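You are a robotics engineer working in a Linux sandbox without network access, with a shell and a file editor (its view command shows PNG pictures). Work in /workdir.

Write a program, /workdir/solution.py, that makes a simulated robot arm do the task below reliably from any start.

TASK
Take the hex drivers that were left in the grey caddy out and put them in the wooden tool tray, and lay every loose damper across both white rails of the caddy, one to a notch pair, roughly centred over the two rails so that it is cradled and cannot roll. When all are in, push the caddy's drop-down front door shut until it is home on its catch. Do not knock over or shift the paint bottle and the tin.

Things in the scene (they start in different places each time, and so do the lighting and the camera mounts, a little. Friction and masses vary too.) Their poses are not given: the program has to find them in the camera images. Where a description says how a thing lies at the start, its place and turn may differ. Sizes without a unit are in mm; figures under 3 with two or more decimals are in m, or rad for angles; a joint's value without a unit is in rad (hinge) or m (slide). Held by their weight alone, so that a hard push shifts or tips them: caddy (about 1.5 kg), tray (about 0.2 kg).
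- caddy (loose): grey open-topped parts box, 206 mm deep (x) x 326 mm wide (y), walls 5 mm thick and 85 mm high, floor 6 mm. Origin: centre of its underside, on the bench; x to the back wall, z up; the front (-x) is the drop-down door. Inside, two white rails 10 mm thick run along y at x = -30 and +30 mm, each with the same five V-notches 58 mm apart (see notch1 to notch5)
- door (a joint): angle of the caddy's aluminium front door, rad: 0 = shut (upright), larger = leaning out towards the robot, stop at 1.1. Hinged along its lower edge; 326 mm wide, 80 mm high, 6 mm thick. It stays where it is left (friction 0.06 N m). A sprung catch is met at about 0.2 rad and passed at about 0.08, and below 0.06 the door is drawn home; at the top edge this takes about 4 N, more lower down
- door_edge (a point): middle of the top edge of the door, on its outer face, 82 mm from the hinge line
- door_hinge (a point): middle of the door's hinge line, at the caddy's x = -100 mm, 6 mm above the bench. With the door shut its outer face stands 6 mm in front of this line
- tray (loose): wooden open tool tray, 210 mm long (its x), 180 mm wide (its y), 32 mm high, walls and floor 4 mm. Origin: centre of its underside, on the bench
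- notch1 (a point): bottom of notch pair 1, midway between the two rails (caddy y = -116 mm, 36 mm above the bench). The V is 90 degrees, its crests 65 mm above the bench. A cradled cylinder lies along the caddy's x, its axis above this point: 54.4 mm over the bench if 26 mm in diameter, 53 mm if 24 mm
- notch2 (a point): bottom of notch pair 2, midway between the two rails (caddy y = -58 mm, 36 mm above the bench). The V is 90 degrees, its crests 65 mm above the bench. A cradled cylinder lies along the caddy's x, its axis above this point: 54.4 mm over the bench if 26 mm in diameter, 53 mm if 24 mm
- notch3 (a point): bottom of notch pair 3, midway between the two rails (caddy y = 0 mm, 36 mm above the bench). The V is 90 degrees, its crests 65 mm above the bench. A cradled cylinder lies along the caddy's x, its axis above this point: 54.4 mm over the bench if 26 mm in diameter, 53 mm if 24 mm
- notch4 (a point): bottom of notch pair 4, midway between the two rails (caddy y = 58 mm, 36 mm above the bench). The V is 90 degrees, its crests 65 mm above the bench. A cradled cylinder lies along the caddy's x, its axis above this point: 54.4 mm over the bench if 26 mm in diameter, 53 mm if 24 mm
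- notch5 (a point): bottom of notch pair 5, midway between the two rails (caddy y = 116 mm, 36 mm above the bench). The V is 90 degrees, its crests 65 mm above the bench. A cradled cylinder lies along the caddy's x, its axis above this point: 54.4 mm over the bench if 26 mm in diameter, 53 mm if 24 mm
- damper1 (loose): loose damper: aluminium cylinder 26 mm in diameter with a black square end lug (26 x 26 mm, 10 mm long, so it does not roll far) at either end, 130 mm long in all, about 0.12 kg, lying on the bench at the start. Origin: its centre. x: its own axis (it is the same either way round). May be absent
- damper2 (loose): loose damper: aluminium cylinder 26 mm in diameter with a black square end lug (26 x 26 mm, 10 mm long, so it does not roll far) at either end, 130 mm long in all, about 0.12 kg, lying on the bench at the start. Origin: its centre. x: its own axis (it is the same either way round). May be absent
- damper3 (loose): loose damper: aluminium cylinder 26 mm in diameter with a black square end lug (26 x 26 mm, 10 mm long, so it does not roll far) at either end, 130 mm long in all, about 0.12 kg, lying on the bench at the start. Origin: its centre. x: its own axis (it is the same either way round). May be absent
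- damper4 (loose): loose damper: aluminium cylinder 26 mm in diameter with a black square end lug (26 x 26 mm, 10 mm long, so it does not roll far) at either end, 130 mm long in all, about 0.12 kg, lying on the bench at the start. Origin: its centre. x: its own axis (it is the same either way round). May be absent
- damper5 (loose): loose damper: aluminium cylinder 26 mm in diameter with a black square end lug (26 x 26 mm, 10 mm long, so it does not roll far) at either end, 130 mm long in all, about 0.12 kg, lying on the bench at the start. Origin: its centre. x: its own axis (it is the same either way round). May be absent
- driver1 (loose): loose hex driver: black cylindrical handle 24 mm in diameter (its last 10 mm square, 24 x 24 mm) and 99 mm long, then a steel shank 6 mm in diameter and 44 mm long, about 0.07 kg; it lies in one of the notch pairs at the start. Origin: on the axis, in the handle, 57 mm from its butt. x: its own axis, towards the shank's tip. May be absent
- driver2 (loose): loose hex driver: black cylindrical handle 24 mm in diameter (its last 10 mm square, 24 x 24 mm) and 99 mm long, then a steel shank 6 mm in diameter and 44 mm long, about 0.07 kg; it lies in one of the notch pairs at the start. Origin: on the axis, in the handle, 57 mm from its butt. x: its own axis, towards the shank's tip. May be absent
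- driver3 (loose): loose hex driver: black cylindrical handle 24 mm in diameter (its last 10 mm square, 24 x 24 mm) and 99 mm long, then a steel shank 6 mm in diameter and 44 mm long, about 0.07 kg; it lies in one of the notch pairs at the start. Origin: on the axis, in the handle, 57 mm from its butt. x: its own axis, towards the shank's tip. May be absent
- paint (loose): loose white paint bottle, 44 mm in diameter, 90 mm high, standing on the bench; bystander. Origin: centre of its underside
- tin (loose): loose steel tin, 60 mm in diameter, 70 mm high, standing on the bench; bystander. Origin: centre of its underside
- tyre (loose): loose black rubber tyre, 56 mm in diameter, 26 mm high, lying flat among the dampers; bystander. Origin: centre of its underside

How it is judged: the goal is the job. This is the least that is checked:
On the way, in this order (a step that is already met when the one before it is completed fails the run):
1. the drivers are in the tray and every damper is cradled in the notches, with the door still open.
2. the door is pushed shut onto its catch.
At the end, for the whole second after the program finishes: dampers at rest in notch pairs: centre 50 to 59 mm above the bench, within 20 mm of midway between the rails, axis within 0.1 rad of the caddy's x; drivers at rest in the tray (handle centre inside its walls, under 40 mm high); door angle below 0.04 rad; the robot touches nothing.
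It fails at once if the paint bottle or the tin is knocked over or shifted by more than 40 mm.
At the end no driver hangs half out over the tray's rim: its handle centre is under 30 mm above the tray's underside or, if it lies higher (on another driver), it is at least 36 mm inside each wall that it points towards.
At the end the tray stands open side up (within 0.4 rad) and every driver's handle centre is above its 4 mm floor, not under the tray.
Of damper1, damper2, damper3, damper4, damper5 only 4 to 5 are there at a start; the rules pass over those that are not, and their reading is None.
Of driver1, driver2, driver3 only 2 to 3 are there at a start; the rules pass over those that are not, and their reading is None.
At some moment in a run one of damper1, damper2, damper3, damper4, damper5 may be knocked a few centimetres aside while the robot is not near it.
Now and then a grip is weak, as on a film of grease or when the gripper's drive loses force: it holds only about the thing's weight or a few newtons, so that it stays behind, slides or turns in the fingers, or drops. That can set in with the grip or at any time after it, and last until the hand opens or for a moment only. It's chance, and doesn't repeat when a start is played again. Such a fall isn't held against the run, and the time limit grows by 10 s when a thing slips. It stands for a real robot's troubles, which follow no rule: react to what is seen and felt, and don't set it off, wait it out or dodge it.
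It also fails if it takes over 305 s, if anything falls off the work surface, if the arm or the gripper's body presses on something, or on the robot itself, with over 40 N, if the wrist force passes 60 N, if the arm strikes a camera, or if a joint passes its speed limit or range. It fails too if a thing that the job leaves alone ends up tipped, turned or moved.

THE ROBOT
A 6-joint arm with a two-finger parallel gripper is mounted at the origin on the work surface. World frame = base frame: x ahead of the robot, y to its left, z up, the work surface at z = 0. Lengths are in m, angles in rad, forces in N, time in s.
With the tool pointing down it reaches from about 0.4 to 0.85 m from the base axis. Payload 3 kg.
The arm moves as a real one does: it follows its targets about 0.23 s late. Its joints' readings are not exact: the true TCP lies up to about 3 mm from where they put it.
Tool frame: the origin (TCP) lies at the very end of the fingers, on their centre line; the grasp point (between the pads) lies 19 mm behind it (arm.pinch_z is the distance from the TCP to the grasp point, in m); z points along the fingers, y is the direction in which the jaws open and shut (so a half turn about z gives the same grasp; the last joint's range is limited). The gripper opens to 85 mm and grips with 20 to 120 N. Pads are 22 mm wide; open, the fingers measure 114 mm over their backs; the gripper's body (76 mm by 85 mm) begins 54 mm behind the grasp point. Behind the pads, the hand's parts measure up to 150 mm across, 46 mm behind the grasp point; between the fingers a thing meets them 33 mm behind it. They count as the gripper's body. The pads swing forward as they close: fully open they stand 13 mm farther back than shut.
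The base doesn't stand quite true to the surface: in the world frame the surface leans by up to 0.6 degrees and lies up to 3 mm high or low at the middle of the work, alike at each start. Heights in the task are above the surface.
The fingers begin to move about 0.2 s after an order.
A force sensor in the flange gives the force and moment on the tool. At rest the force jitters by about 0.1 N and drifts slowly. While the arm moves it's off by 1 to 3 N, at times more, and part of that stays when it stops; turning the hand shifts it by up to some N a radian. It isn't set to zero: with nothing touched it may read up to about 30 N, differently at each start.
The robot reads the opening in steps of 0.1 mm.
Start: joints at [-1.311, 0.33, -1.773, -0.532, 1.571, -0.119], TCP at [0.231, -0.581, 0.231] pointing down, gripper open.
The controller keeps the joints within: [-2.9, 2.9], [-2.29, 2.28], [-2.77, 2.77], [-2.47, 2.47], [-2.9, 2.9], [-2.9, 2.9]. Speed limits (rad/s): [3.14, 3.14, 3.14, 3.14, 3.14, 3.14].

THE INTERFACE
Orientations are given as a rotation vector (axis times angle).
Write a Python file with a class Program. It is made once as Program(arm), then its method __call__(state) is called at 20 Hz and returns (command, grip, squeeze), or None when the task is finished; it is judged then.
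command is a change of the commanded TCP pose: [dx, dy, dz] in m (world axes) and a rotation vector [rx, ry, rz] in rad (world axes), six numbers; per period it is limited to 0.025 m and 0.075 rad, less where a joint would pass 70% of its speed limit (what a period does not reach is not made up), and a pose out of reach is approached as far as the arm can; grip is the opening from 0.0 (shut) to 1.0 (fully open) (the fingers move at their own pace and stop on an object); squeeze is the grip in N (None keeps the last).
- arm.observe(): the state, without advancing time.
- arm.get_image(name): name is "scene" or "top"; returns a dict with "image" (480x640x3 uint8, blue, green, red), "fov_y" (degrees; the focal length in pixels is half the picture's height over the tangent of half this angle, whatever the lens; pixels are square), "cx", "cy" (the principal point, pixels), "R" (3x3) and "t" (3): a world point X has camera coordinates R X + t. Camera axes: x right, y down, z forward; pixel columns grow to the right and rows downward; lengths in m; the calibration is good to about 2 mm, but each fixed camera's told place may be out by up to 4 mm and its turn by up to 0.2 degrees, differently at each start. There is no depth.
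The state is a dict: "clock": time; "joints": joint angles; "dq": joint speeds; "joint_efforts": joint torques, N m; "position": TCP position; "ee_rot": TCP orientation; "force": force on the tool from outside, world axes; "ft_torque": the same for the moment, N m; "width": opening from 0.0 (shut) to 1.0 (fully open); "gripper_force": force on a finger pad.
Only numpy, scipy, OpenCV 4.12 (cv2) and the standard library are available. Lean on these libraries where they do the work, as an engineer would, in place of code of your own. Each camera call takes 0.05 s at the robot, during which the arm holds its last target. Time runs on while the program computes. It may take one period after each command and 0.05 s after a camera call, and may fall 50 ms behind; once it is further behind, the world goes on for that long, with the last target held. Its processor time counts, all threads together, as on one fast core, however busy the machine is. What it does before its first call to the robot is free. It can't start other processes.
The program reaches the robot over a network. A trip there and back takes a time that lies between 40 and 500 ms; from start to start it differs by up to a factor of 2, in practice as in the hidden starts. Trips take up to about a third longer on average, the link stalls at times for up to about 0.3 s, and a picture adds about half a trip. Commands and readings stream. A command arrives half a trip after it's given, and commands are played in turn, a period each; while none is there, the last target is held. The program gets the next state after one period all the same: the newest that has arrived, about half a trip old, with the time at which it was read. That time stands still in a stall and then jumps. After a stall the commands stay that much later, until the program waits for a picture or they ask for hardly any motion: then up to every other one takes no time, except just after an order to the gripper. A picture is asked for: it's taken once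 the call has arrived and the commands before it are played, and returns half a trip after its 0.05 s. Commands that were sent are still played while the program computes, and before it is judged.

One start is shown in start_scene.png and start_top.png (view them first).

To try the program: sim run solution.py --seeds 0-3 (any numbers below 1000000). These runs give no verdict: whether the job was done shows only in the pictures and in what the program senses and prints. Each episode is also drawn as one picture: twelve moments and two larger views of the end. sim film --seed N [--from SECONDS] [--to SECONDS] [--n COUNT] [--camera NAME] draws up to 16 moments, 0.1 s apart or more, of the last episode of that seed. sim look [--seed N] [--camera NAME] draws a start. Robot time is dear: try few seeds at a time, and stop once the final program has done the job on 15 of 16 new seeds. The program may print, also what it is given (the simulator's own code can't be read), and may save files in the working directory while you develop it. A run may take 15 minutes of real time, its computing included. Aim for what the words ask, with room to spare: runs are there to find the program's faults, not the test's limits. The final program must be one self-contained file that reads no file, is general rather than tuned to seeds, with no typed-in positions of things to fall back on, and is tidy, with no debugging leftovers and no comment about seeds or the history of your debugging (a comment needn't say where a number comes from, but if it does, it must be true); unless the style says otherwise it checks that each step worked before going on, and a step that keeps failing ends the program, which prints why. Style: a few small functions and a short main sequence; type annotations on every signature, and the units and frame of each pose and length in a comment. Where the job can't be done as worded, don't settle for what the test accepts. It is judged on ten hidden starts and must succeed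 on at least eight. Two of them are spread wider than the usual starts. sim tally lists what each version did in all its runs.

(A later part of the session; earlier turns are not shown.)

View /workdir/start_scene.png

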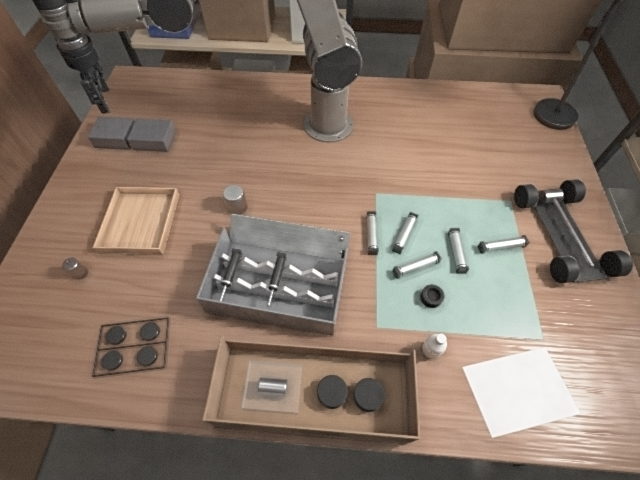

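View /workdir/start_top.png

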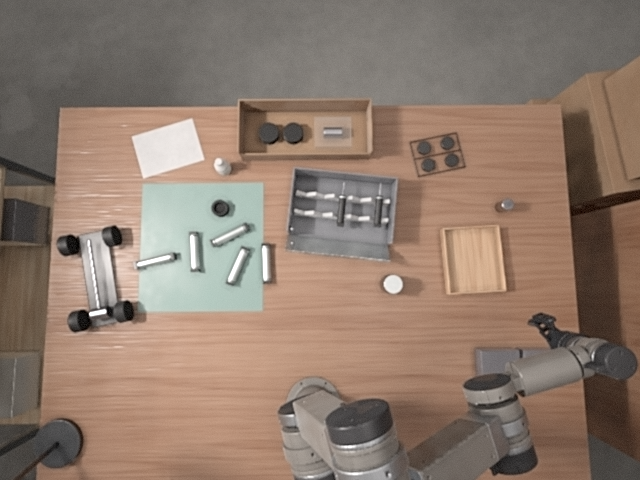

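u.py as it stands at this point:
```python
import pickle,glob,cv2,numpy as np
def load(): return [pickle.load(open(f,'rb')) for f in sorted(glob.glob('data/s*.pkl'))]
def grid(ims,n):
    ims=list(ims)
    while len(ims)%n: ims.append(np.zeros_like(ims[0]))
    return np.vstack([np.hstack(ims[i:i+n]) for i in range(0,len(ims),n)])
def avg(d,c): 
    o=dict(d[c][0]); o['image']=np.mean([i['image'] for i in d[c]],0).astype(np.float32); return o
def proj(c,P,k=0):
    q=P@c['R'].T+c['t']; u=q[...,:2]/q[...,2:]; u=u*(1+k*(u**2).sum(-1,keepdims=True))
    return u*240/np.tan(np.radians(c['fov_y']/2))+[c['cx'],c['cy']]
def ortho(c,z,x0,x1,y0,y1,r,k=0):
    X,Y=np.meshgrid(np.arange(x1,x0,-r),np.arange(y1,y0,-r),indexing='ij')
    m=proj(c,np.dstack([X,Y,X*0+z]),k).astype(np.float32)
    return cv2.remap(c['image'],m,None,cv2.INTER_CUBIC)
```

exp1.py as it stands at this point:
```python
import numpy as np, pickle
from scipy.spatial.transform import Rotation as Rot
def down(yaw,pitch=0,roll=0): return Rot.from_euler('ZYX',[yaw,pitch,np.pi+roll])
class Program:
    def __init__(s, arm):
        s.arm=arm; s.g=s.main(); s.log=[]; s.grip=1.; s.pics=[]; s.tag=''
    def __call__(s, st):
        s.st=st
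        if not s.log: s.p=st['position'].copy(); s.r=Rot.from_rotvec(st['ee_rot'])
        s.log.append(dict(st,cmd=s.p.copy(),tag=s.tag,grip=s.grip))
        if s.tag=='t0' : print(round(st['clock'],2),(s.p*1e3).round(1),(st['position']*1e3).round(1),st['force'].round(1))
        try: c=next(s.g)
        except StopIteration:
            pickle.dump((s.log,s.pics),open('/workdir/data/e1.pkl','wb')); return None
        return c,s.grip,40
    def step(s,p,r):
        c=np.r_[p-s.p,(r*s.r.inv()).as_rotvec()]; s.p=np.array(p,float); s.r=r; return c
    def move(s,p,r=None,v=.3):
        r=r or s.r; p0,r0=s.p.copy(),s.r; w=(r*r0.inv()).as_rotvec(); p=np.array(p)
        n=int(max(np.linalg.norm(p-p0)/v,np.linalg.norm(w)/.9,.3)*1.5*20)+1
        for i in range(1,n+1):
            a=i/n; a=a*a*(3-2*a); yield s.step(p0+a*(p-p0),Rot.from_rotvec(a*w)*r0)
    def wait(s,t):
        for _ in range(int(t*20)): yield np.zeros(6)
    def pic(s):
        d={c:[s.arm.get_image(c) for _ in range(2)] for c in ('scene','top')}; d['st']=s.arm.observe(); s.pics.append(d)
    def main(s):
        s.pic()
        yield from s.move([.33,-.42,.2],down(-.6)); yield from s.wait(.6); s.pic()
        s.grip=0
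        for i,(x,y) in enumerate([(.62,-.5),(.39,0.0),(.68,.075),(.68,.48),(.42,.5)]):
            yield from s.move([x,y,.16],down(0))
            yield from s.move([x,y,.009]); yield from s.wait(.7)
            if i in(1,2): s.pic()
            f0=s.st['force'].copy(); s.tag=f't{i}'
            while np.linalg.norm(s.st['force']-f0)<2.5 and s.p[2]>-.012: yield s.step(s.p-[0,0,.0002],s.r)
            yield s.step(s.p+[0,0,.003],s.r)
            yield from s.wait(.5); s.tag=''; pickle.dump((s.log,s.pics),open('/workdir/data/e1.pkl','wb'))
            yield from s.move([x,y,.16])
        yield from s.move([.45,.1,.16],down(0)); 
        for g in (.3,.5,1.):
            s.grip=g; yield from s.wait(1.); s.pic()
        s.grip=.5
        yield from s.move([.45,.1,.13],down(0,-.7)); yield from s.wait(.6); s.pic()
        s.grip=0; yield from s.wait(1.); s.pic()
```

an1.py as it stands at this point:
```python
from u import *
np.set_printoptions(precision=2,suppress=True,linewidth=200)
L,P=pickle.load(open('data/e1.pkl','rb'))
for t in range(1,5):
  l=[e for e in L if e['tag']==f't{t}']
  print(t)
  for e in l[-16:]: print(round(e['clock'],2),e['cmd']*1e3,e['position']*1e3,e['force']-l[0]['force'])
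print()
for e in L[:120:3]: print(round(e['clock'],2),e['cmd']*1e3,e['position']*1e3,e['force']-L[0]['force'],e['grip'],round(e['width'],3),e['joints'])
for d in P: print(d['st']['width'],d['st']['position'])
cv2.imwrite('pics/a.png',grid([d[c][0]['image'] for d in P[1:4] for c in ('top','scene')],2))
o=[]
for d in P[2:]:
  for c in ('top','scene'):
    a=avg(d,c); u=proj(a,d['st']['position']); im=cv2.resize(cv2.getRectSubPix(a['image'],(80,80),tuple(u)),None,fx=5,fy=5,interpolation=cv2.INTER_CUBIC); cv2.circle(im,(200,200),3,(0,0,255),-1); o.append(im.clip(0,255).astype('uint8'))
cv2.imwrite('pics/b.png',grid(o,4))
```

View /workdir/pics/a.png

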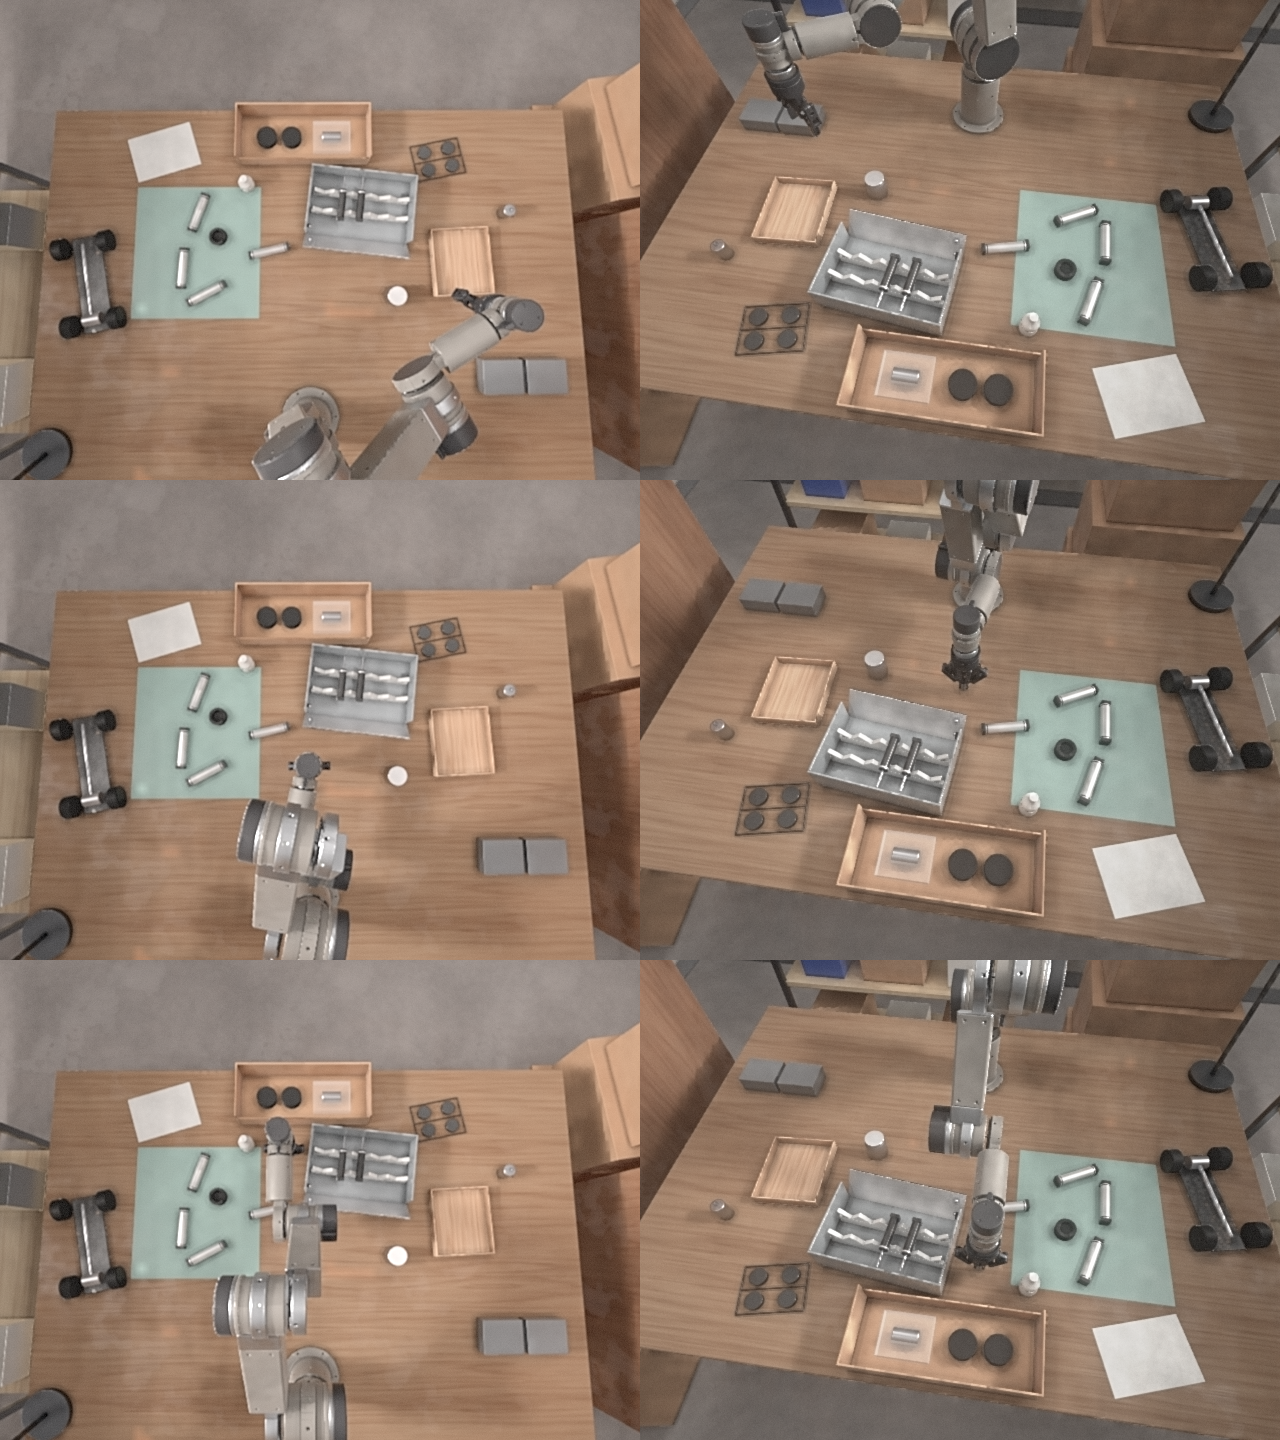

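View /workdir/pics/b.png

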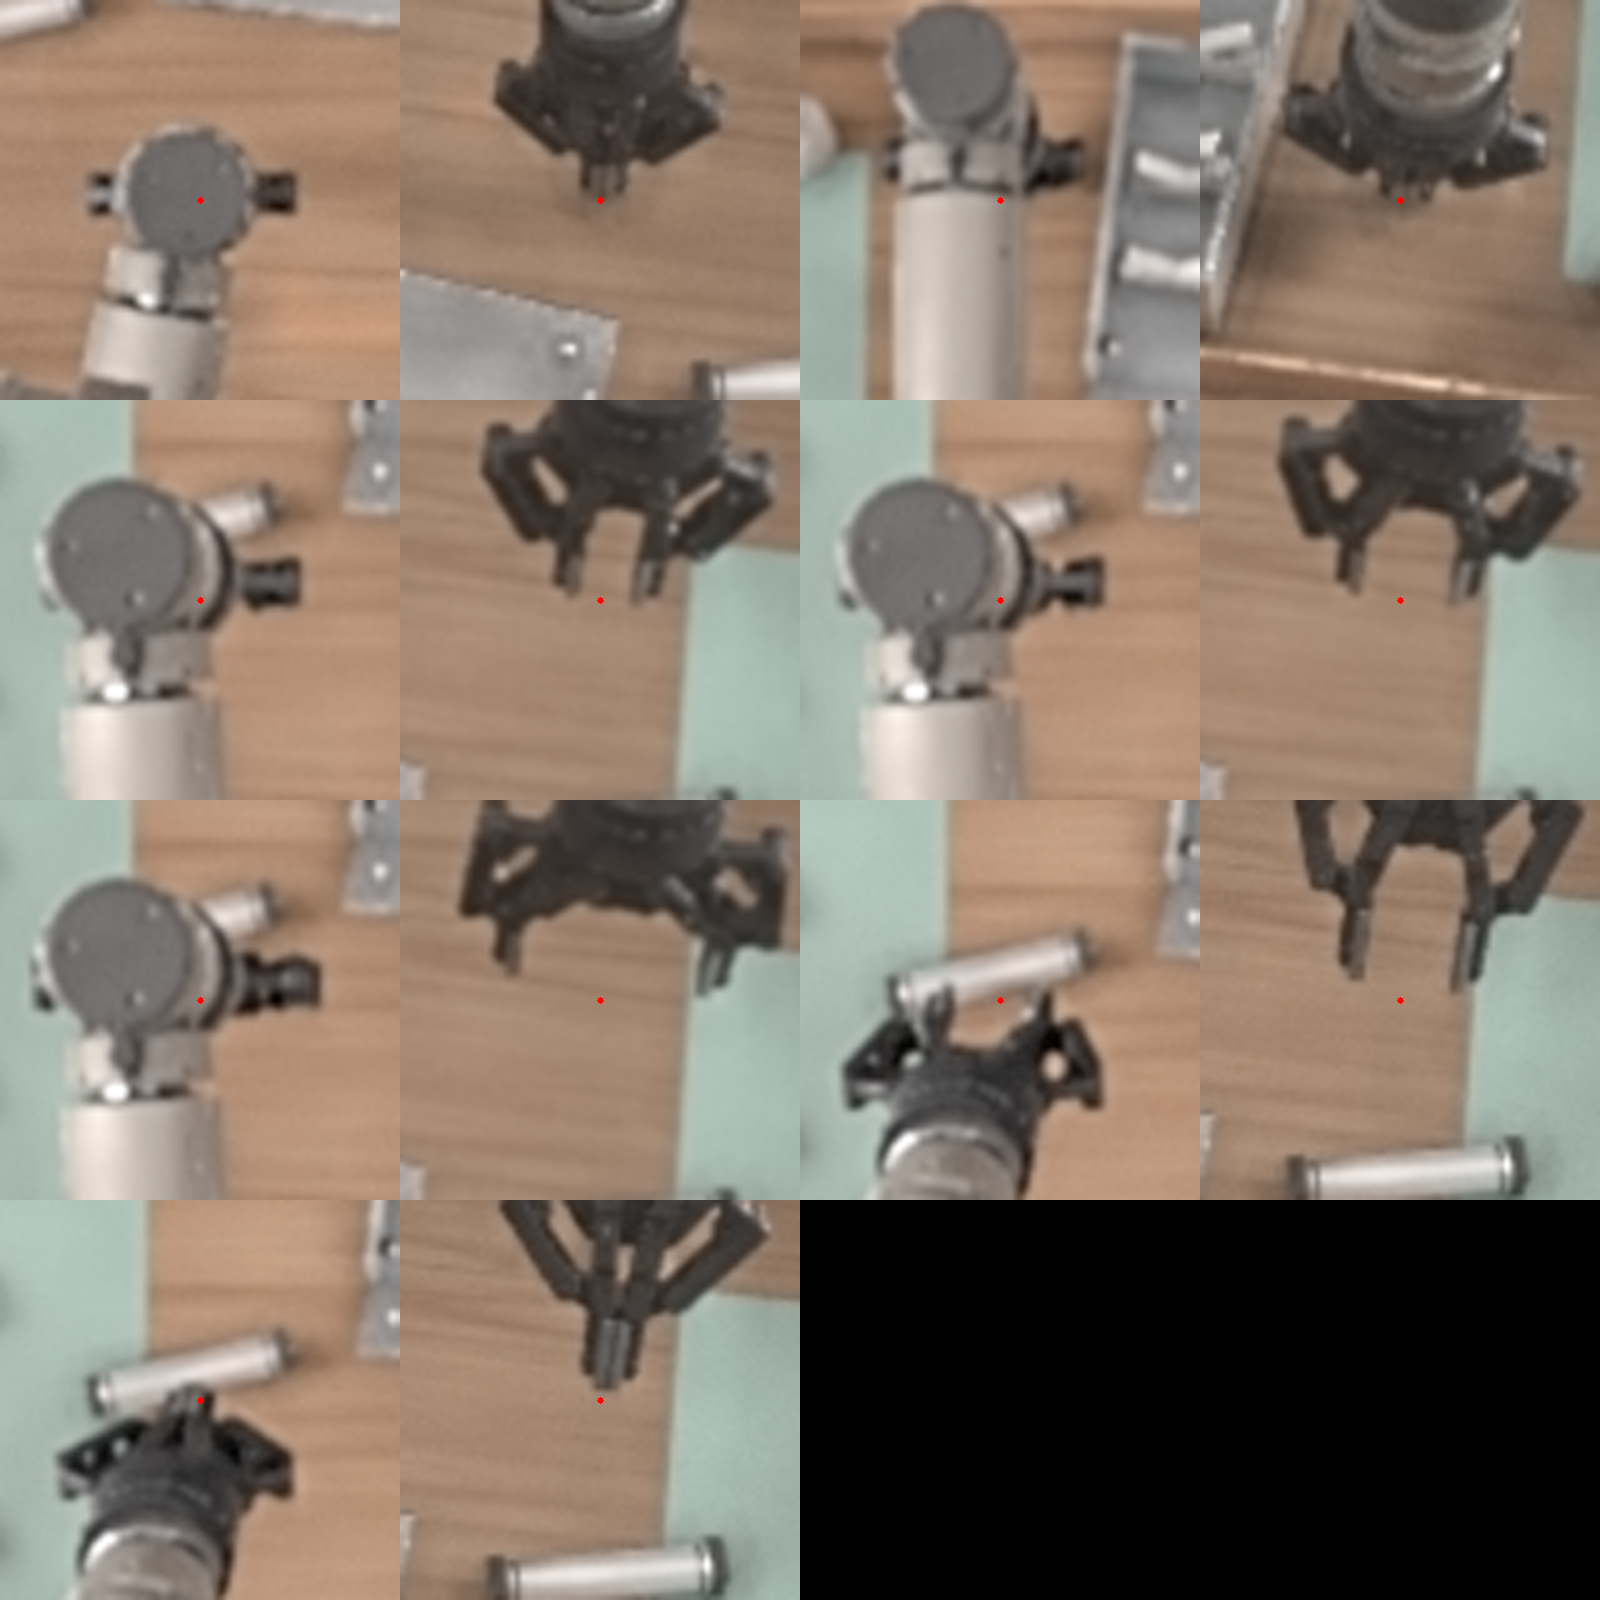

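```bash
cd /workdir; python3 - <<'E'
s=open('exp1.py').read()
s=s[:s.index("    def main")].replace("        if s.tag=='t0' : print(round(st['clock'],2),(s.p*1e3).round(1),(st['position']*1e3).round(1),st['force'].round(1))\n","")
s=s.replace("open('/workdir/data/e1.pkl','wb')","open(f'/workdir/data/e2_{__import__(\"os\").getpid()}.pkl','wb')")
s+='''    def main(s):
        s.pic(); s.grip=.5
        yield from s.move([.38,-.3,.2],down(-.6))
        yield from s.move([.40,0,.15],Rot.from_rotvec([.9,0,0])*down(-np.pi/2)); yield from s.wait(.8); s.pic(); print(s.st['joints'].round(2),s.st['position']-s.p)
        s.grip=0; yield from s.wait(1.); s.pic()
        yield from s.move([.37,-.03,.13],down(0)); yield from s.wait(.8); s.pic(); print(s.st['joints'].round(2),s.st['position']-s.p)
        for i,(x,y) in enumerate([(.38,-.02),(.77,.45),(.66,-.52)]):
            yield from s.move([x,y,.16],down(0))
            yield from s.move([x,y,-.003+.006*(x-.55)+.005*y+.005]); yield from s.wait(.7)
            fs=[s.st['force']]*8
            while s.st['force'][2]-fs[-8][2]<2.5 and s.p[2]>-.012:
                fs.append(s.st['force']); yield s.step(s.p-[0,0,.000125],s.r)
            print(x,y,'touch',(s.st['position'][2]*1e3).round(2),(s.st['force']-fs[-8]).round(1))
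            yield from s.move([x,y,.16])
'''
open('exp2.py','w').write(s)
E
sim run exp2.py --seeds 1-4; python3 - <<'E'
from u import *
o=[];w=[]
for f in sorted(glob.glob('data/e2*')):
 L,P=pickle.load(open(f,'rb'))
 w+=[P[3][c][0]['image'] for c in ('top','scene')]
 for d in P[1:3]:
  for c in ('top','scene'):
    a=avg(d,c); u=proj(a,d['st']['position']); im=cv2.resize(cv2.getRectSubPix(a['image'],(80,80),tuple(u)),None,fx=5,fy=5,interpolation=cv2.INTER_CUBIC); cv2.circle(im,(200,200),3,(0,0,255),-1); o.append(im.clip(0,255).astype('uint8'))
cv2.imwrite('pics/b.png',grid(o,4));cv2.imwrite('pics/a.png',grid(w[:4],2))
E
```

View /workdir/pics/a.png

View /workdir/pics/b.png

```text
seed 1: ran (36.38 s)
  peaks (forces smoothed over 0.04 s; joint_speed as a share of its limit): {'wrist_N': 26.71, 'joint_speed': 0.63}
  printed:
    [-0.59  0.02 -2.29 -0.13  2.28  0.75] [-1.71830078e-06 -2.79207050e-04  6.10756960e-04]
    [-0.28 -0.03 -2.7  -1.1   1.57 -0.28] [ 0.00014387 -0.00029098  0.00067875]
    0.38 -0.02 touch -4.47 [-3.9  0.5  7.9]
    0.77 0.45 touch 0.28 [-2.7 -1.8  3.4]
    0.66 -0.52 touch -4.44 [-1.2  1.3  3. ]
seed 2: ran (36.71 s)
  peaks (forces smoothed over 0.04 s; joint_speed as a share of its limit): {'wrist_N': 21.22, 'joint_speed': 0.62}
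  printed:
    [-0.59  0.02 -2.29 -0.13  2.28  0.75] [-2.76228784e-06 -2.77144187e-04  6.11248189e-04]
    [-0.28 -0.03 -2.7  -1.1   1.57 -0.28] [ 0.00020486 -0.00030143  0.00072589]
    0.38 -0.02 touch -4.46 [-3.2  0.7  5.8]
    0.77 0.45 touch 0.26 [-2.6 -1.3  3.5]
    0.66 -0.52 touch -4.44 [-2.5  2.3  4.5]
seed 3: ran (36.38 s)
  peaks (forces smoothed over 0.04 s; joint_speed as a share of its limit): {'wrist_N': 37.66, 'joint_speed': 0.63}
  printed:
    [-0.59  0.02 -2.29 -0.13  2.28  0.75] [-4.39861633e-07 -2.77717065e-04  6.10657287e-04]
    [-0.28 -0.03 -2.7  -1.1   1.57 -0.28] [ 0.00017235 -0.00030327  0.00070372]
    0.38 -0.02 touch -4.46 [-3.3  0.6  5.6]
    0.77 0.45 touch 0.27 [-2.8 -1.6  3.7]
    0.66 -0.52 touch -4.42 [-1.4  1.5  3.2]
seed 4: ran (36.44 s)
  peaks (forces smoothed over 0.04 s; joint_speed as a share of its limit): {'wrist_N': 26.52, 'joint_speed': 0.63}
  printed:
    [-0.59  0.02 -2.29 -0.13  2.28  0.75] [ 1.11518388e-05 -3.46275499e-04  6.15047872e-04]
    [-0.28 -0.03 -2.7  -1.1   1.57 -0.28] [ 0.0001388  -0.00028917  0.00067724]
    0.38 -0.02 touch -4.46 [-4.4  0.2  5.8]
    0.77 0.45 touch 0.28 [-1.9 -1.7  2.6]
    0.66 -0.52 touch -4.44 [-2.2  1.8  3.8]
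seed 1 drawn, picture: /workdir/pics/film_22_1.png
seed 2 drawn, picture: /workdir/pics/film_22_2.png
seed 3 drawn, picture: /workdir/pics/film_22_3.png
seed 4 drawn, picture: /workdir/pics/film_22_4.png
4 run
```

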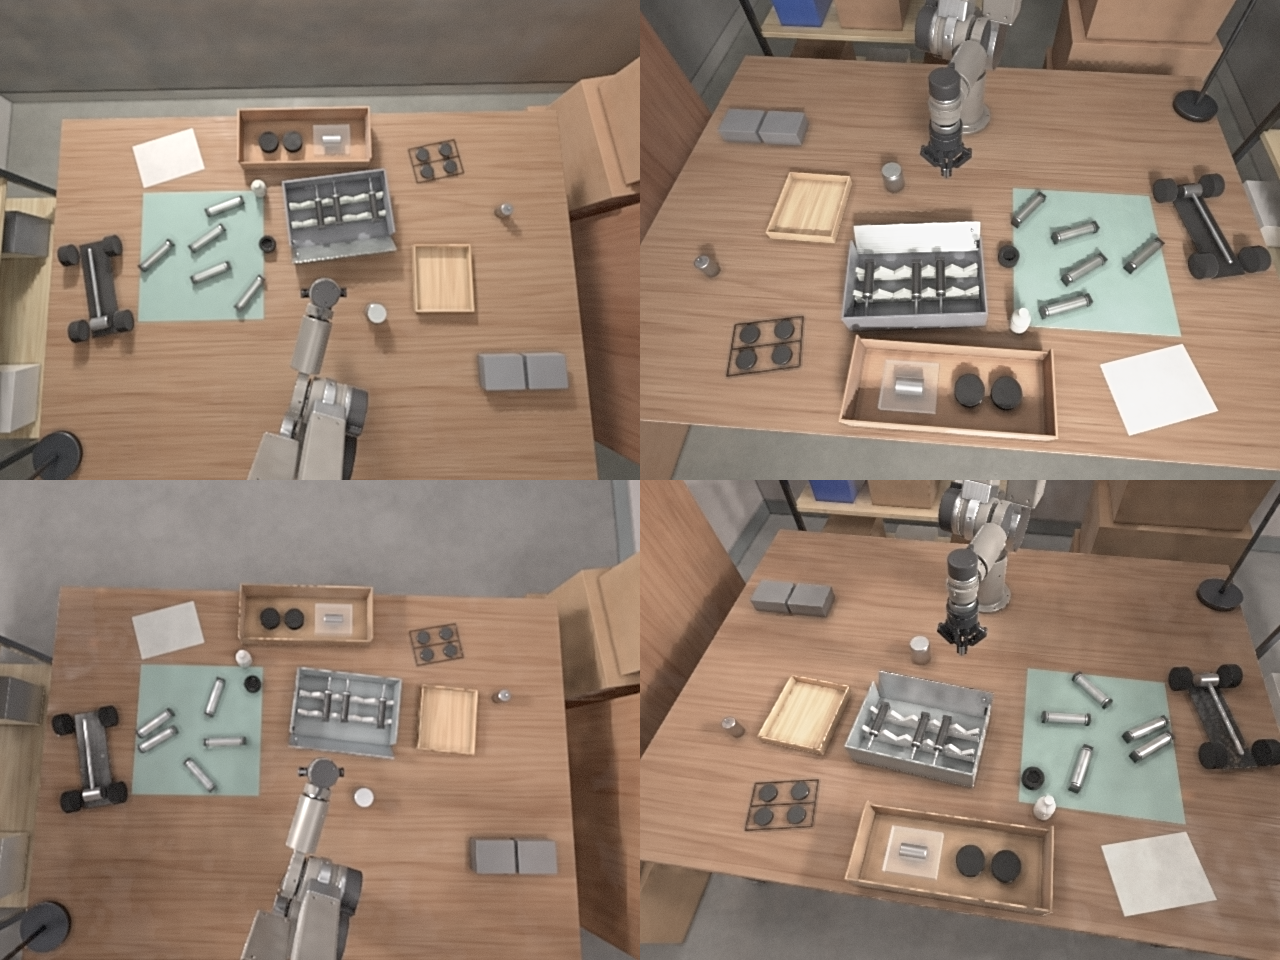

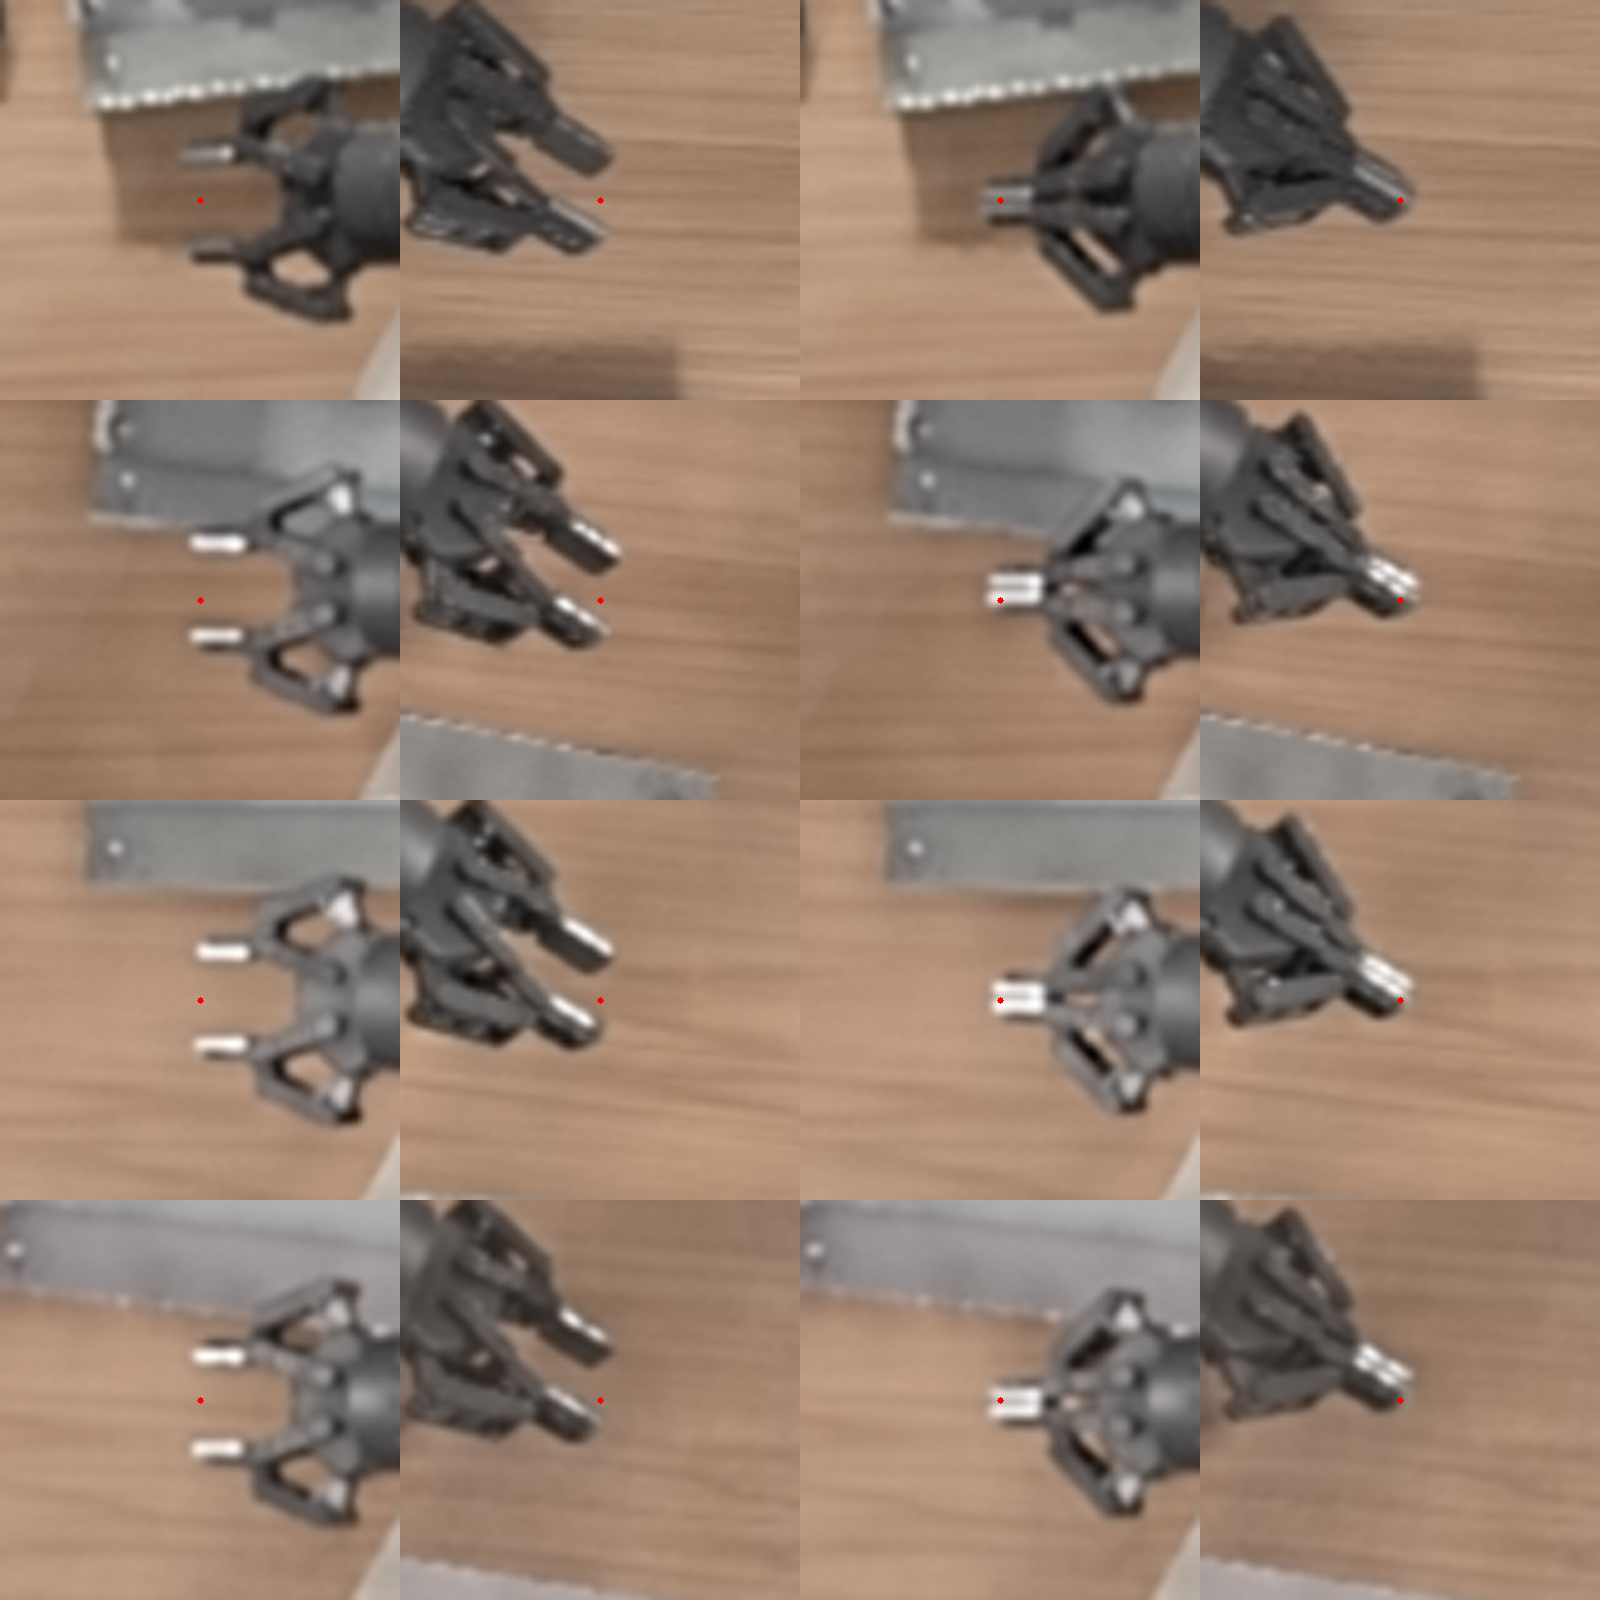

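```bash
cd /workdir; cat > t1.py <<'E'
from u import *
from scipy.optimize import least_squares
from scipy.spatial.transform import Rotation as Rot
A=np.array([(0.62,-0.5,-4.5),(0.39,0,-4.25),(0.68,0.48,0.03),(0.42,0.5,-1.0),(0.38,-0.02,-4.42),(0.77,0.45,0.3),(0.66,-0.52,-4.42)])
M=np.c_[A[:,:2],np.ones(7)];c=np.linalg.lstsq(M,A[:,2])[0];print(c,M@c-A[:,2])
L=pickle.load(open('data/e1.pkl','rb'))[0]+pickle.load(open(sorted(glob.glob('data/e2*'))[0],'rb'))[0]
q=np.array([e['joints'] for e in L]);p=np.array([e['position'] for e in L]);z=Rot.from_rotvec([e['ee_rot'] for e in L]).as_matrix()[:,:,2]
def f(k):
    w=p-k[0]*z; r=w[:,0]*np.cos(q[:,0])+w[:,1]*np.sin(q[:,0]); s=-w[:,0]*np.sin(q[:,0])+w[:,1]*np.cos(q[:,0])
    a=q[:,1];b=a-q[:,2];c=b+q[:,3]
    return np.r_[k[1]*np.sin(a)+k[2]*np.sin(b)+k[3]*np.sin(c)+k[6]*np.cos(c)-r,k[4]+k[1]*np.cos(a)+k[2]*np.cos(b)+k[3]*np.cos(c)-k[6]*np.sin(c)-w[:,2],s-k[5]]
r=least_squares(f,[.25,.5,.4,.1,.2,0,0]);print(r.x.round(4),abs(r.fun).max()); print(q.min(0),q.max(0))
T=np.array([e['ft_torque'] for e in L]);print(T[100:125].round(3))
D=load();o=[]
for i in (0,1,7,10,13,14):
  for c in ('top','scene'):
    a=avg(D[i],c); im=cv2.GaussianBlur(a['image'],(0,0),.6); B,G,R=cv2.split(im); S=(B+G+R)/3+15
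    col=np.maximum((R-B)/S/.4,(G-R)/S/.15)
    a['image']=(col.clip(0,1)*255).astype('uint8'); o.append(ortho(a,.02,.3,.85,-.55,.65,.002))
cv2.imwrite('pics/a.png',grid(o,2))
E
python3 t1.py
```

View /workdir/pics/a.png

```text
[ 6.51093723  4.46664975 -6.50355248] [-0.20009627  0.28571304  0.03787672 -0.53563396  0.30127067  0.21986158
 -0.10899178]
[0.2269 0.3619 0.3148 0.232  0.2755 0.0742 0.    ] 4.440892098500626e-16
[-1.31092369 -0.132038   -2.72842471 -2.46398248  1.5099412  -0.77235485] [ 0.75920943  1.42701569 -0.37906326 -0.0422948   2.27948799  0.75841771]
[[0.071 0.069 0.031]
 [0.061 0.074 0.014]
 [0.081 0.069 0.015]
 [0.082 0.076 0.041]
 [0.084 0.052 0.019]
 [0.055 0.067 0.034]
 [0.08  0.066 0.038]
 [0.057 0.082 0.03 ]
 [0.076 0.092 0.029]
 [0.079 0.094 0.031]
 [0.077 0.069 0.036]
 [0.069 0.095 0.049]
 [0.087 0.094 0.026]
 [0.081 0.097 0.033]
 [0.084 0.093 0.024]
 [0.1   0.097 0.028]
 [0.071 0.11  0.036]
 [0.077 0.094 0.018]
 [0.075 0.089 0.024]
 [0.101 0.102 0.033]
 [0.09  0.078 0.021]
 [0.093 0.075 0.017]
 [0.082 0.064 0.034]
 [0.072 0.078 0.038]
 [0.056 0.079 0.036]]
```

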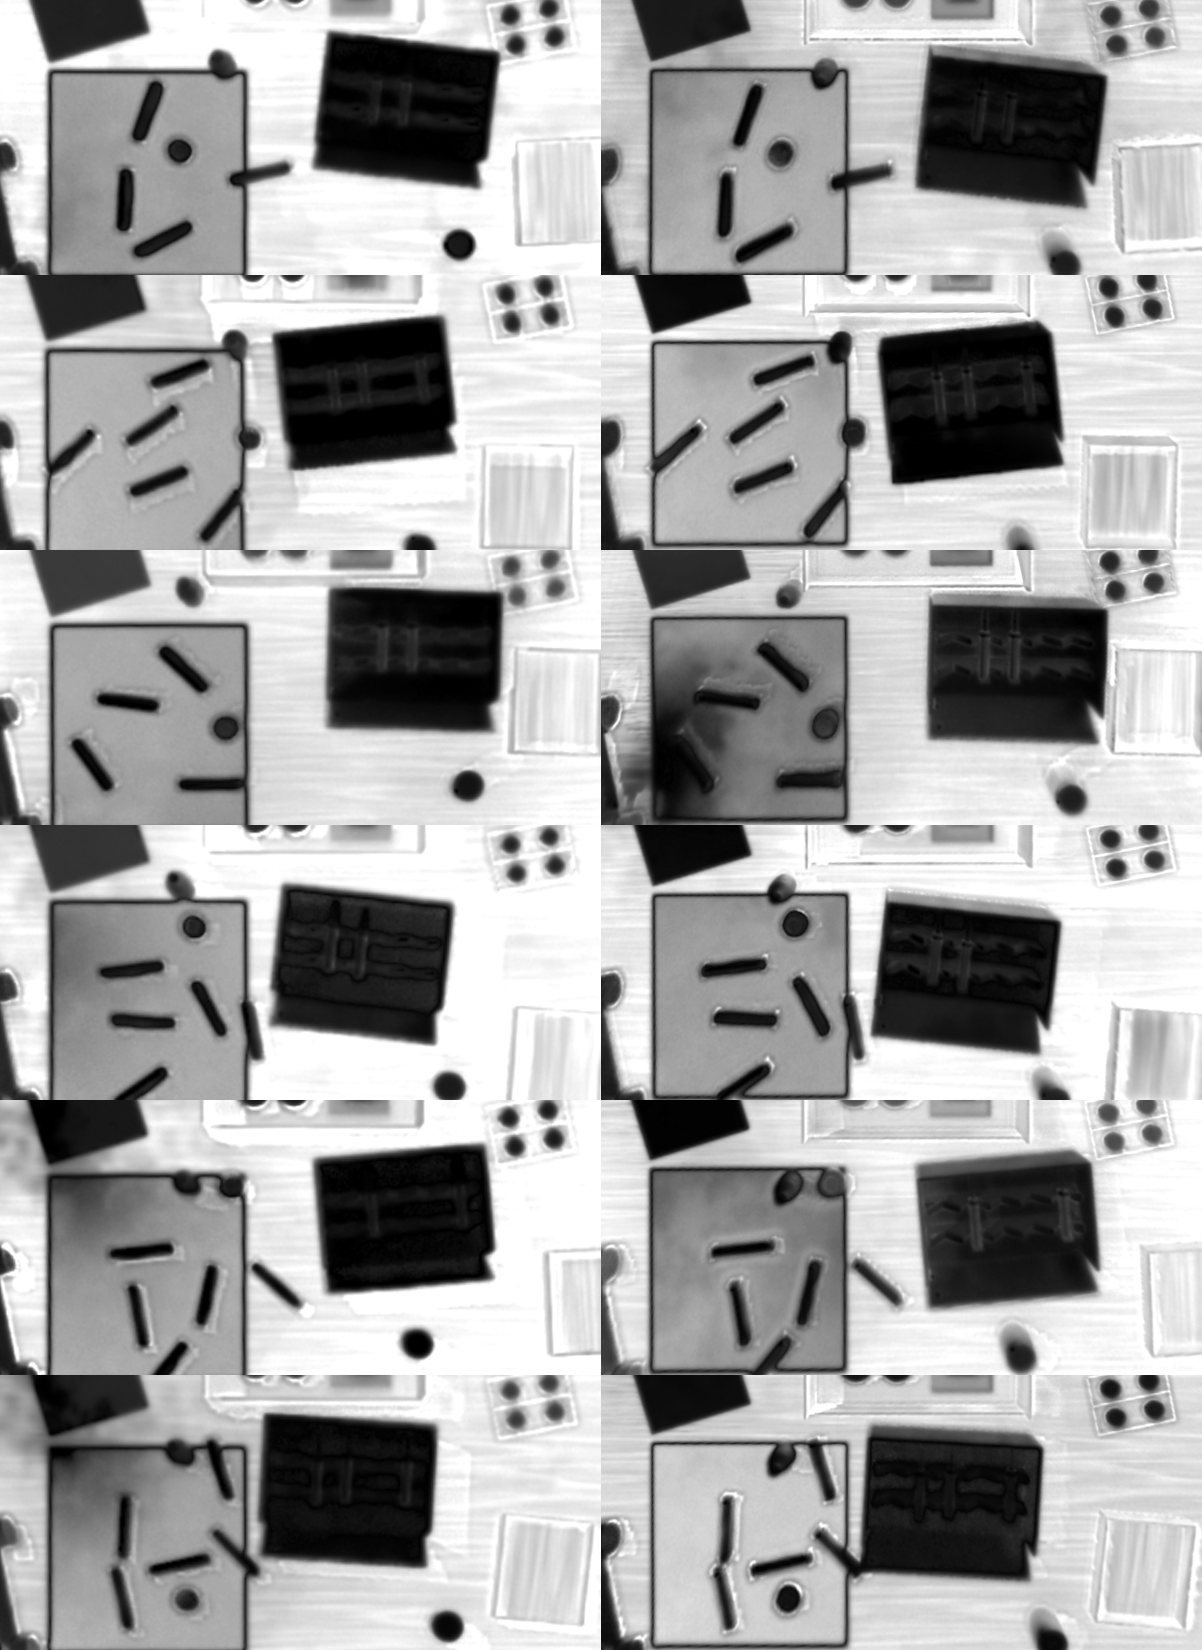

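```bash
cd /workdir; cat > vis.py <<'E'
from __future__ import annotations
from dataclasses import dataclass
from itertools import product
from typing import Any, Callable
import cv2
import numpy as np
from scipy import ndimage
from scipy.spatial.transform import Rotation

Array = np.ndarray
UP = np.array([0.0, 0.0, 1.0])
BENCH_SLOPE = np.array([0.0065, 0.0045, 0.0])
BENCH_HEIGHT = -0.0065
def unit(v): return v / np.linalg.norm(v, axis=-1, keepdims=True)
def to_world(p): return p + UP * (p @ BENCH_SLOPE + BENCH_HEIGHT)[..., None]
def to_bench(p): return p - UP * (p @ BENCH_SLOPE + BENCH_HEIGHT)[..., None]
def grid(*axes): return np.stack(np.meshgrid(*axes, indexing="ij"), -1).reshape(-1, len(axes))
def placed(pose, pts):
    c, s = np.cos(pose[..., 2:3]), np.sin(pose[..., 2:3])
    x, y, z = np.moveaxis(pts, -1, 0)
    return np.stack(np.broadcast_arrays(pose[..., 0:1] + c * x - s * y, pose[..., 1:2] + s * x + c * y, z), -1)

class View:
    def __init__(self, shots, shift):
        cal = shots[0]
        self.image = np.mean([s["image"] for s in shots], axis=0, dtype=np.float32)
        self.R, self.t = cal["R"], cal["t"]
        self.focal = 240 / np.tan(np.radians(cal["fov_y"]) / 2)
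        self.centre = np.array([cal["cx"], cal["cy"]]) + shift
        self.eye = to_bench(-self.R.T @ self.t)
        b, g, r = cv2.split(cv2.GaussianBlur(self.image, (0, 0), 0.6))
        mean = (b + g + r) / 3 + 15
        self.light = np.log(mean)
        self.red = r - b
        self.colour = np.clip(np.maximum((r - b) / 0.4, (g - r) / 0.15) / mean, 0, 1)
    def pixels(self, p):
        q = to_world(p) @ self.R.T + self.t
        return q[..., :2] / q[..., 2:] * self.focal + self.centre
    def read(self, layer, p):
        uv = self.pixels(p)
        return ndimage.map_coordinates(layer, [uv[..., 1], uv[..., 0]], order=1, mode="nearest")

def climb(score, start, step, rounds=4):
    best, step = np.array(start, float), np.array(step, float)
    moves = grid(*[[0, -1, 1] if s else [0] for s in step])
    moves = moves[np.abs(moves).sum(1) <= 2]
    for _ in range(40):
        values = score(best + moves * step)
        k = int(values.argmax()); best = best + moves[k] * step
        if k == 0:
            step, rounds = step / 2, rounds - 1
            if not rounds: break
    return best, float(values[k])
def axes(poses):
    yaw, pitch = poses[..., 3], poses[..., 4]
    return np.stack([np.cos(yaw) * np.cos(pitch), np.sin(yaw) * np.cos(pitch), np.sin(pitch)], -1)
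def rod_points(view, poses, along, across, radius):
    c, a = poses[:, :3], axes(poses)
    side = unit(np.cross(a, view.eye - c)); face = np.cross(side, a)
    rise = np.sqrt(np.maximum(radius**2 - across**2, 0))
    ring = side[:, None] * across[:, None] + face[:, None] * rise[:, None]
    return (c[:, None] + a[:, None] * along[:, None])[:, :, None] + ring[:, None]
E
cat > t2.py <<'E'
from vis import *
import u,time
D=u.load()
def sc(V,P):
    o=[]
    for v in V:
        pts=rod_points(v,P,np.array([-60,60,-42,-21,0,21,42])/1e3,np.array([-7,0,7])/1e3,.013)
        L=v.read(v.light,pts).mean(2); C=v.read(v.colour,pts[:,2:]).mean((1,2))
        o.append(L[:,2:].mean(1)-L[:,2:].std(1)-L[:,:2].max(1)-C)
    return np.mean(o,0)
out=[]
for d in D[:16]:
    V=[View(d[c],0) for c in ('top','scene')]
    g=grid(np.arange(.3,.8,.004),np.arange(.02,.56,.004),[.02]); g=g[V[0].read(V[0].light,g)<np.log(110)]
    an=np.arange(0,6.28,.1); P=np.array([[x+.06*np.cos(a),y+.06*np.sin(a),.013,a,0] for x,y,_ in g for a in an])
    s=sc(V[:1],P);r=[]
    for k in range(5):
        p=P[s.argmax()]; s[np.linalg.norm(P[:,:2]-p[:2],axis=1)<.035]=-9
        for v in V:
            q,val=climb(lambda P:sc([v],P),p,[.002,.002,0,.03,0])
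            if k<2:
                pts=rod_points(v,q[None],np.arange(-80,80,.7)/1e3,np.arange(-30,30,.7)/1e3,0)[0]
                out.append(np.dstack([v.read(v.image[...,c],pts) for c in range(3)]))
            r.append(round(val,2))
    print(len(g),r)
cv2.imwrite('pics/a.png',u.grid(out,16).astype('uint8'))
E
python3 t2.py
```

View /workdir/pics/a.png

```text
164 [0.64, 0.68, 0.46, 0.7, 0.52, 0.67, 0.38, 0.53, -0.16, -0.08]
883 [0.55, 0.51, 0.41, 0.33, 0.42, 0.41, 0.29, 0.35, 0.29, 0.36]
181 [0.58, 0.61, 0.58, 0.37, 0.42, 0.43, 0.43, 0.68, 0.11, -0.03]
373 [0.62, 0.62, 0.57, 0.41, 0.5, 0.65, 0.43, 0.66, 0.2, 0.0]
406 [0.66, 0.69, 0.63, 0.67, 0.51, 0.63, 0.49, 0.63, 0.47, 0.68]
709 [0.48, 0.81, 0.34, 0.44, 0.35, 0.7, 0.18, 0.57, 0.12, 0.54]
371 [0.51, 0.63, 0.6, 0.36, 0.49, 0.7, 0.22, 0.02, 0.2, -0.01]
175 [0.59, 0.33, 0.6, 0.45, 0.6, 0.22, -0.02, 0.1, -0.13, 0.02]
542 [0.73, 0.58, 0.6, 0.57, 0.49, 0.65, 0.31, -0.22, 0.6, 0.52]
1832 [0.77, 0.54, 0.73, 0.67, 0.46, 0.77, 0.33, -0.16, 0.29, -0.16]
731 [0.74, 0.77, 0.53, 0.43, 0.49, 0.59, 0.38, 0.76, 0.35, 0.73]
328 [0.64, 0.55, 0.42, 0.53, 0.45, 0.58, 0.46, 0.6, 0.13, 0.01]
986 [0.85, 0.53, 0.8, 1.0, 0.6, 0.57, 0.46, 0.74, 0.37, 0.48]
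682 [0.67, 0.27, 0.49, 0.33, 0.31, 0.24, 0.29, 0.21, 0.42, 0.49]
553 [0.33, -0.04, 0.27, -0.06, 0.26, -0.37, 0.21, -0.1, 0.24, -0.06]
662 [0.34, 0.23, 0.3, -0.03, 0.09, 0.09, 0.13, -0.1, 0.32, 0.41]
```

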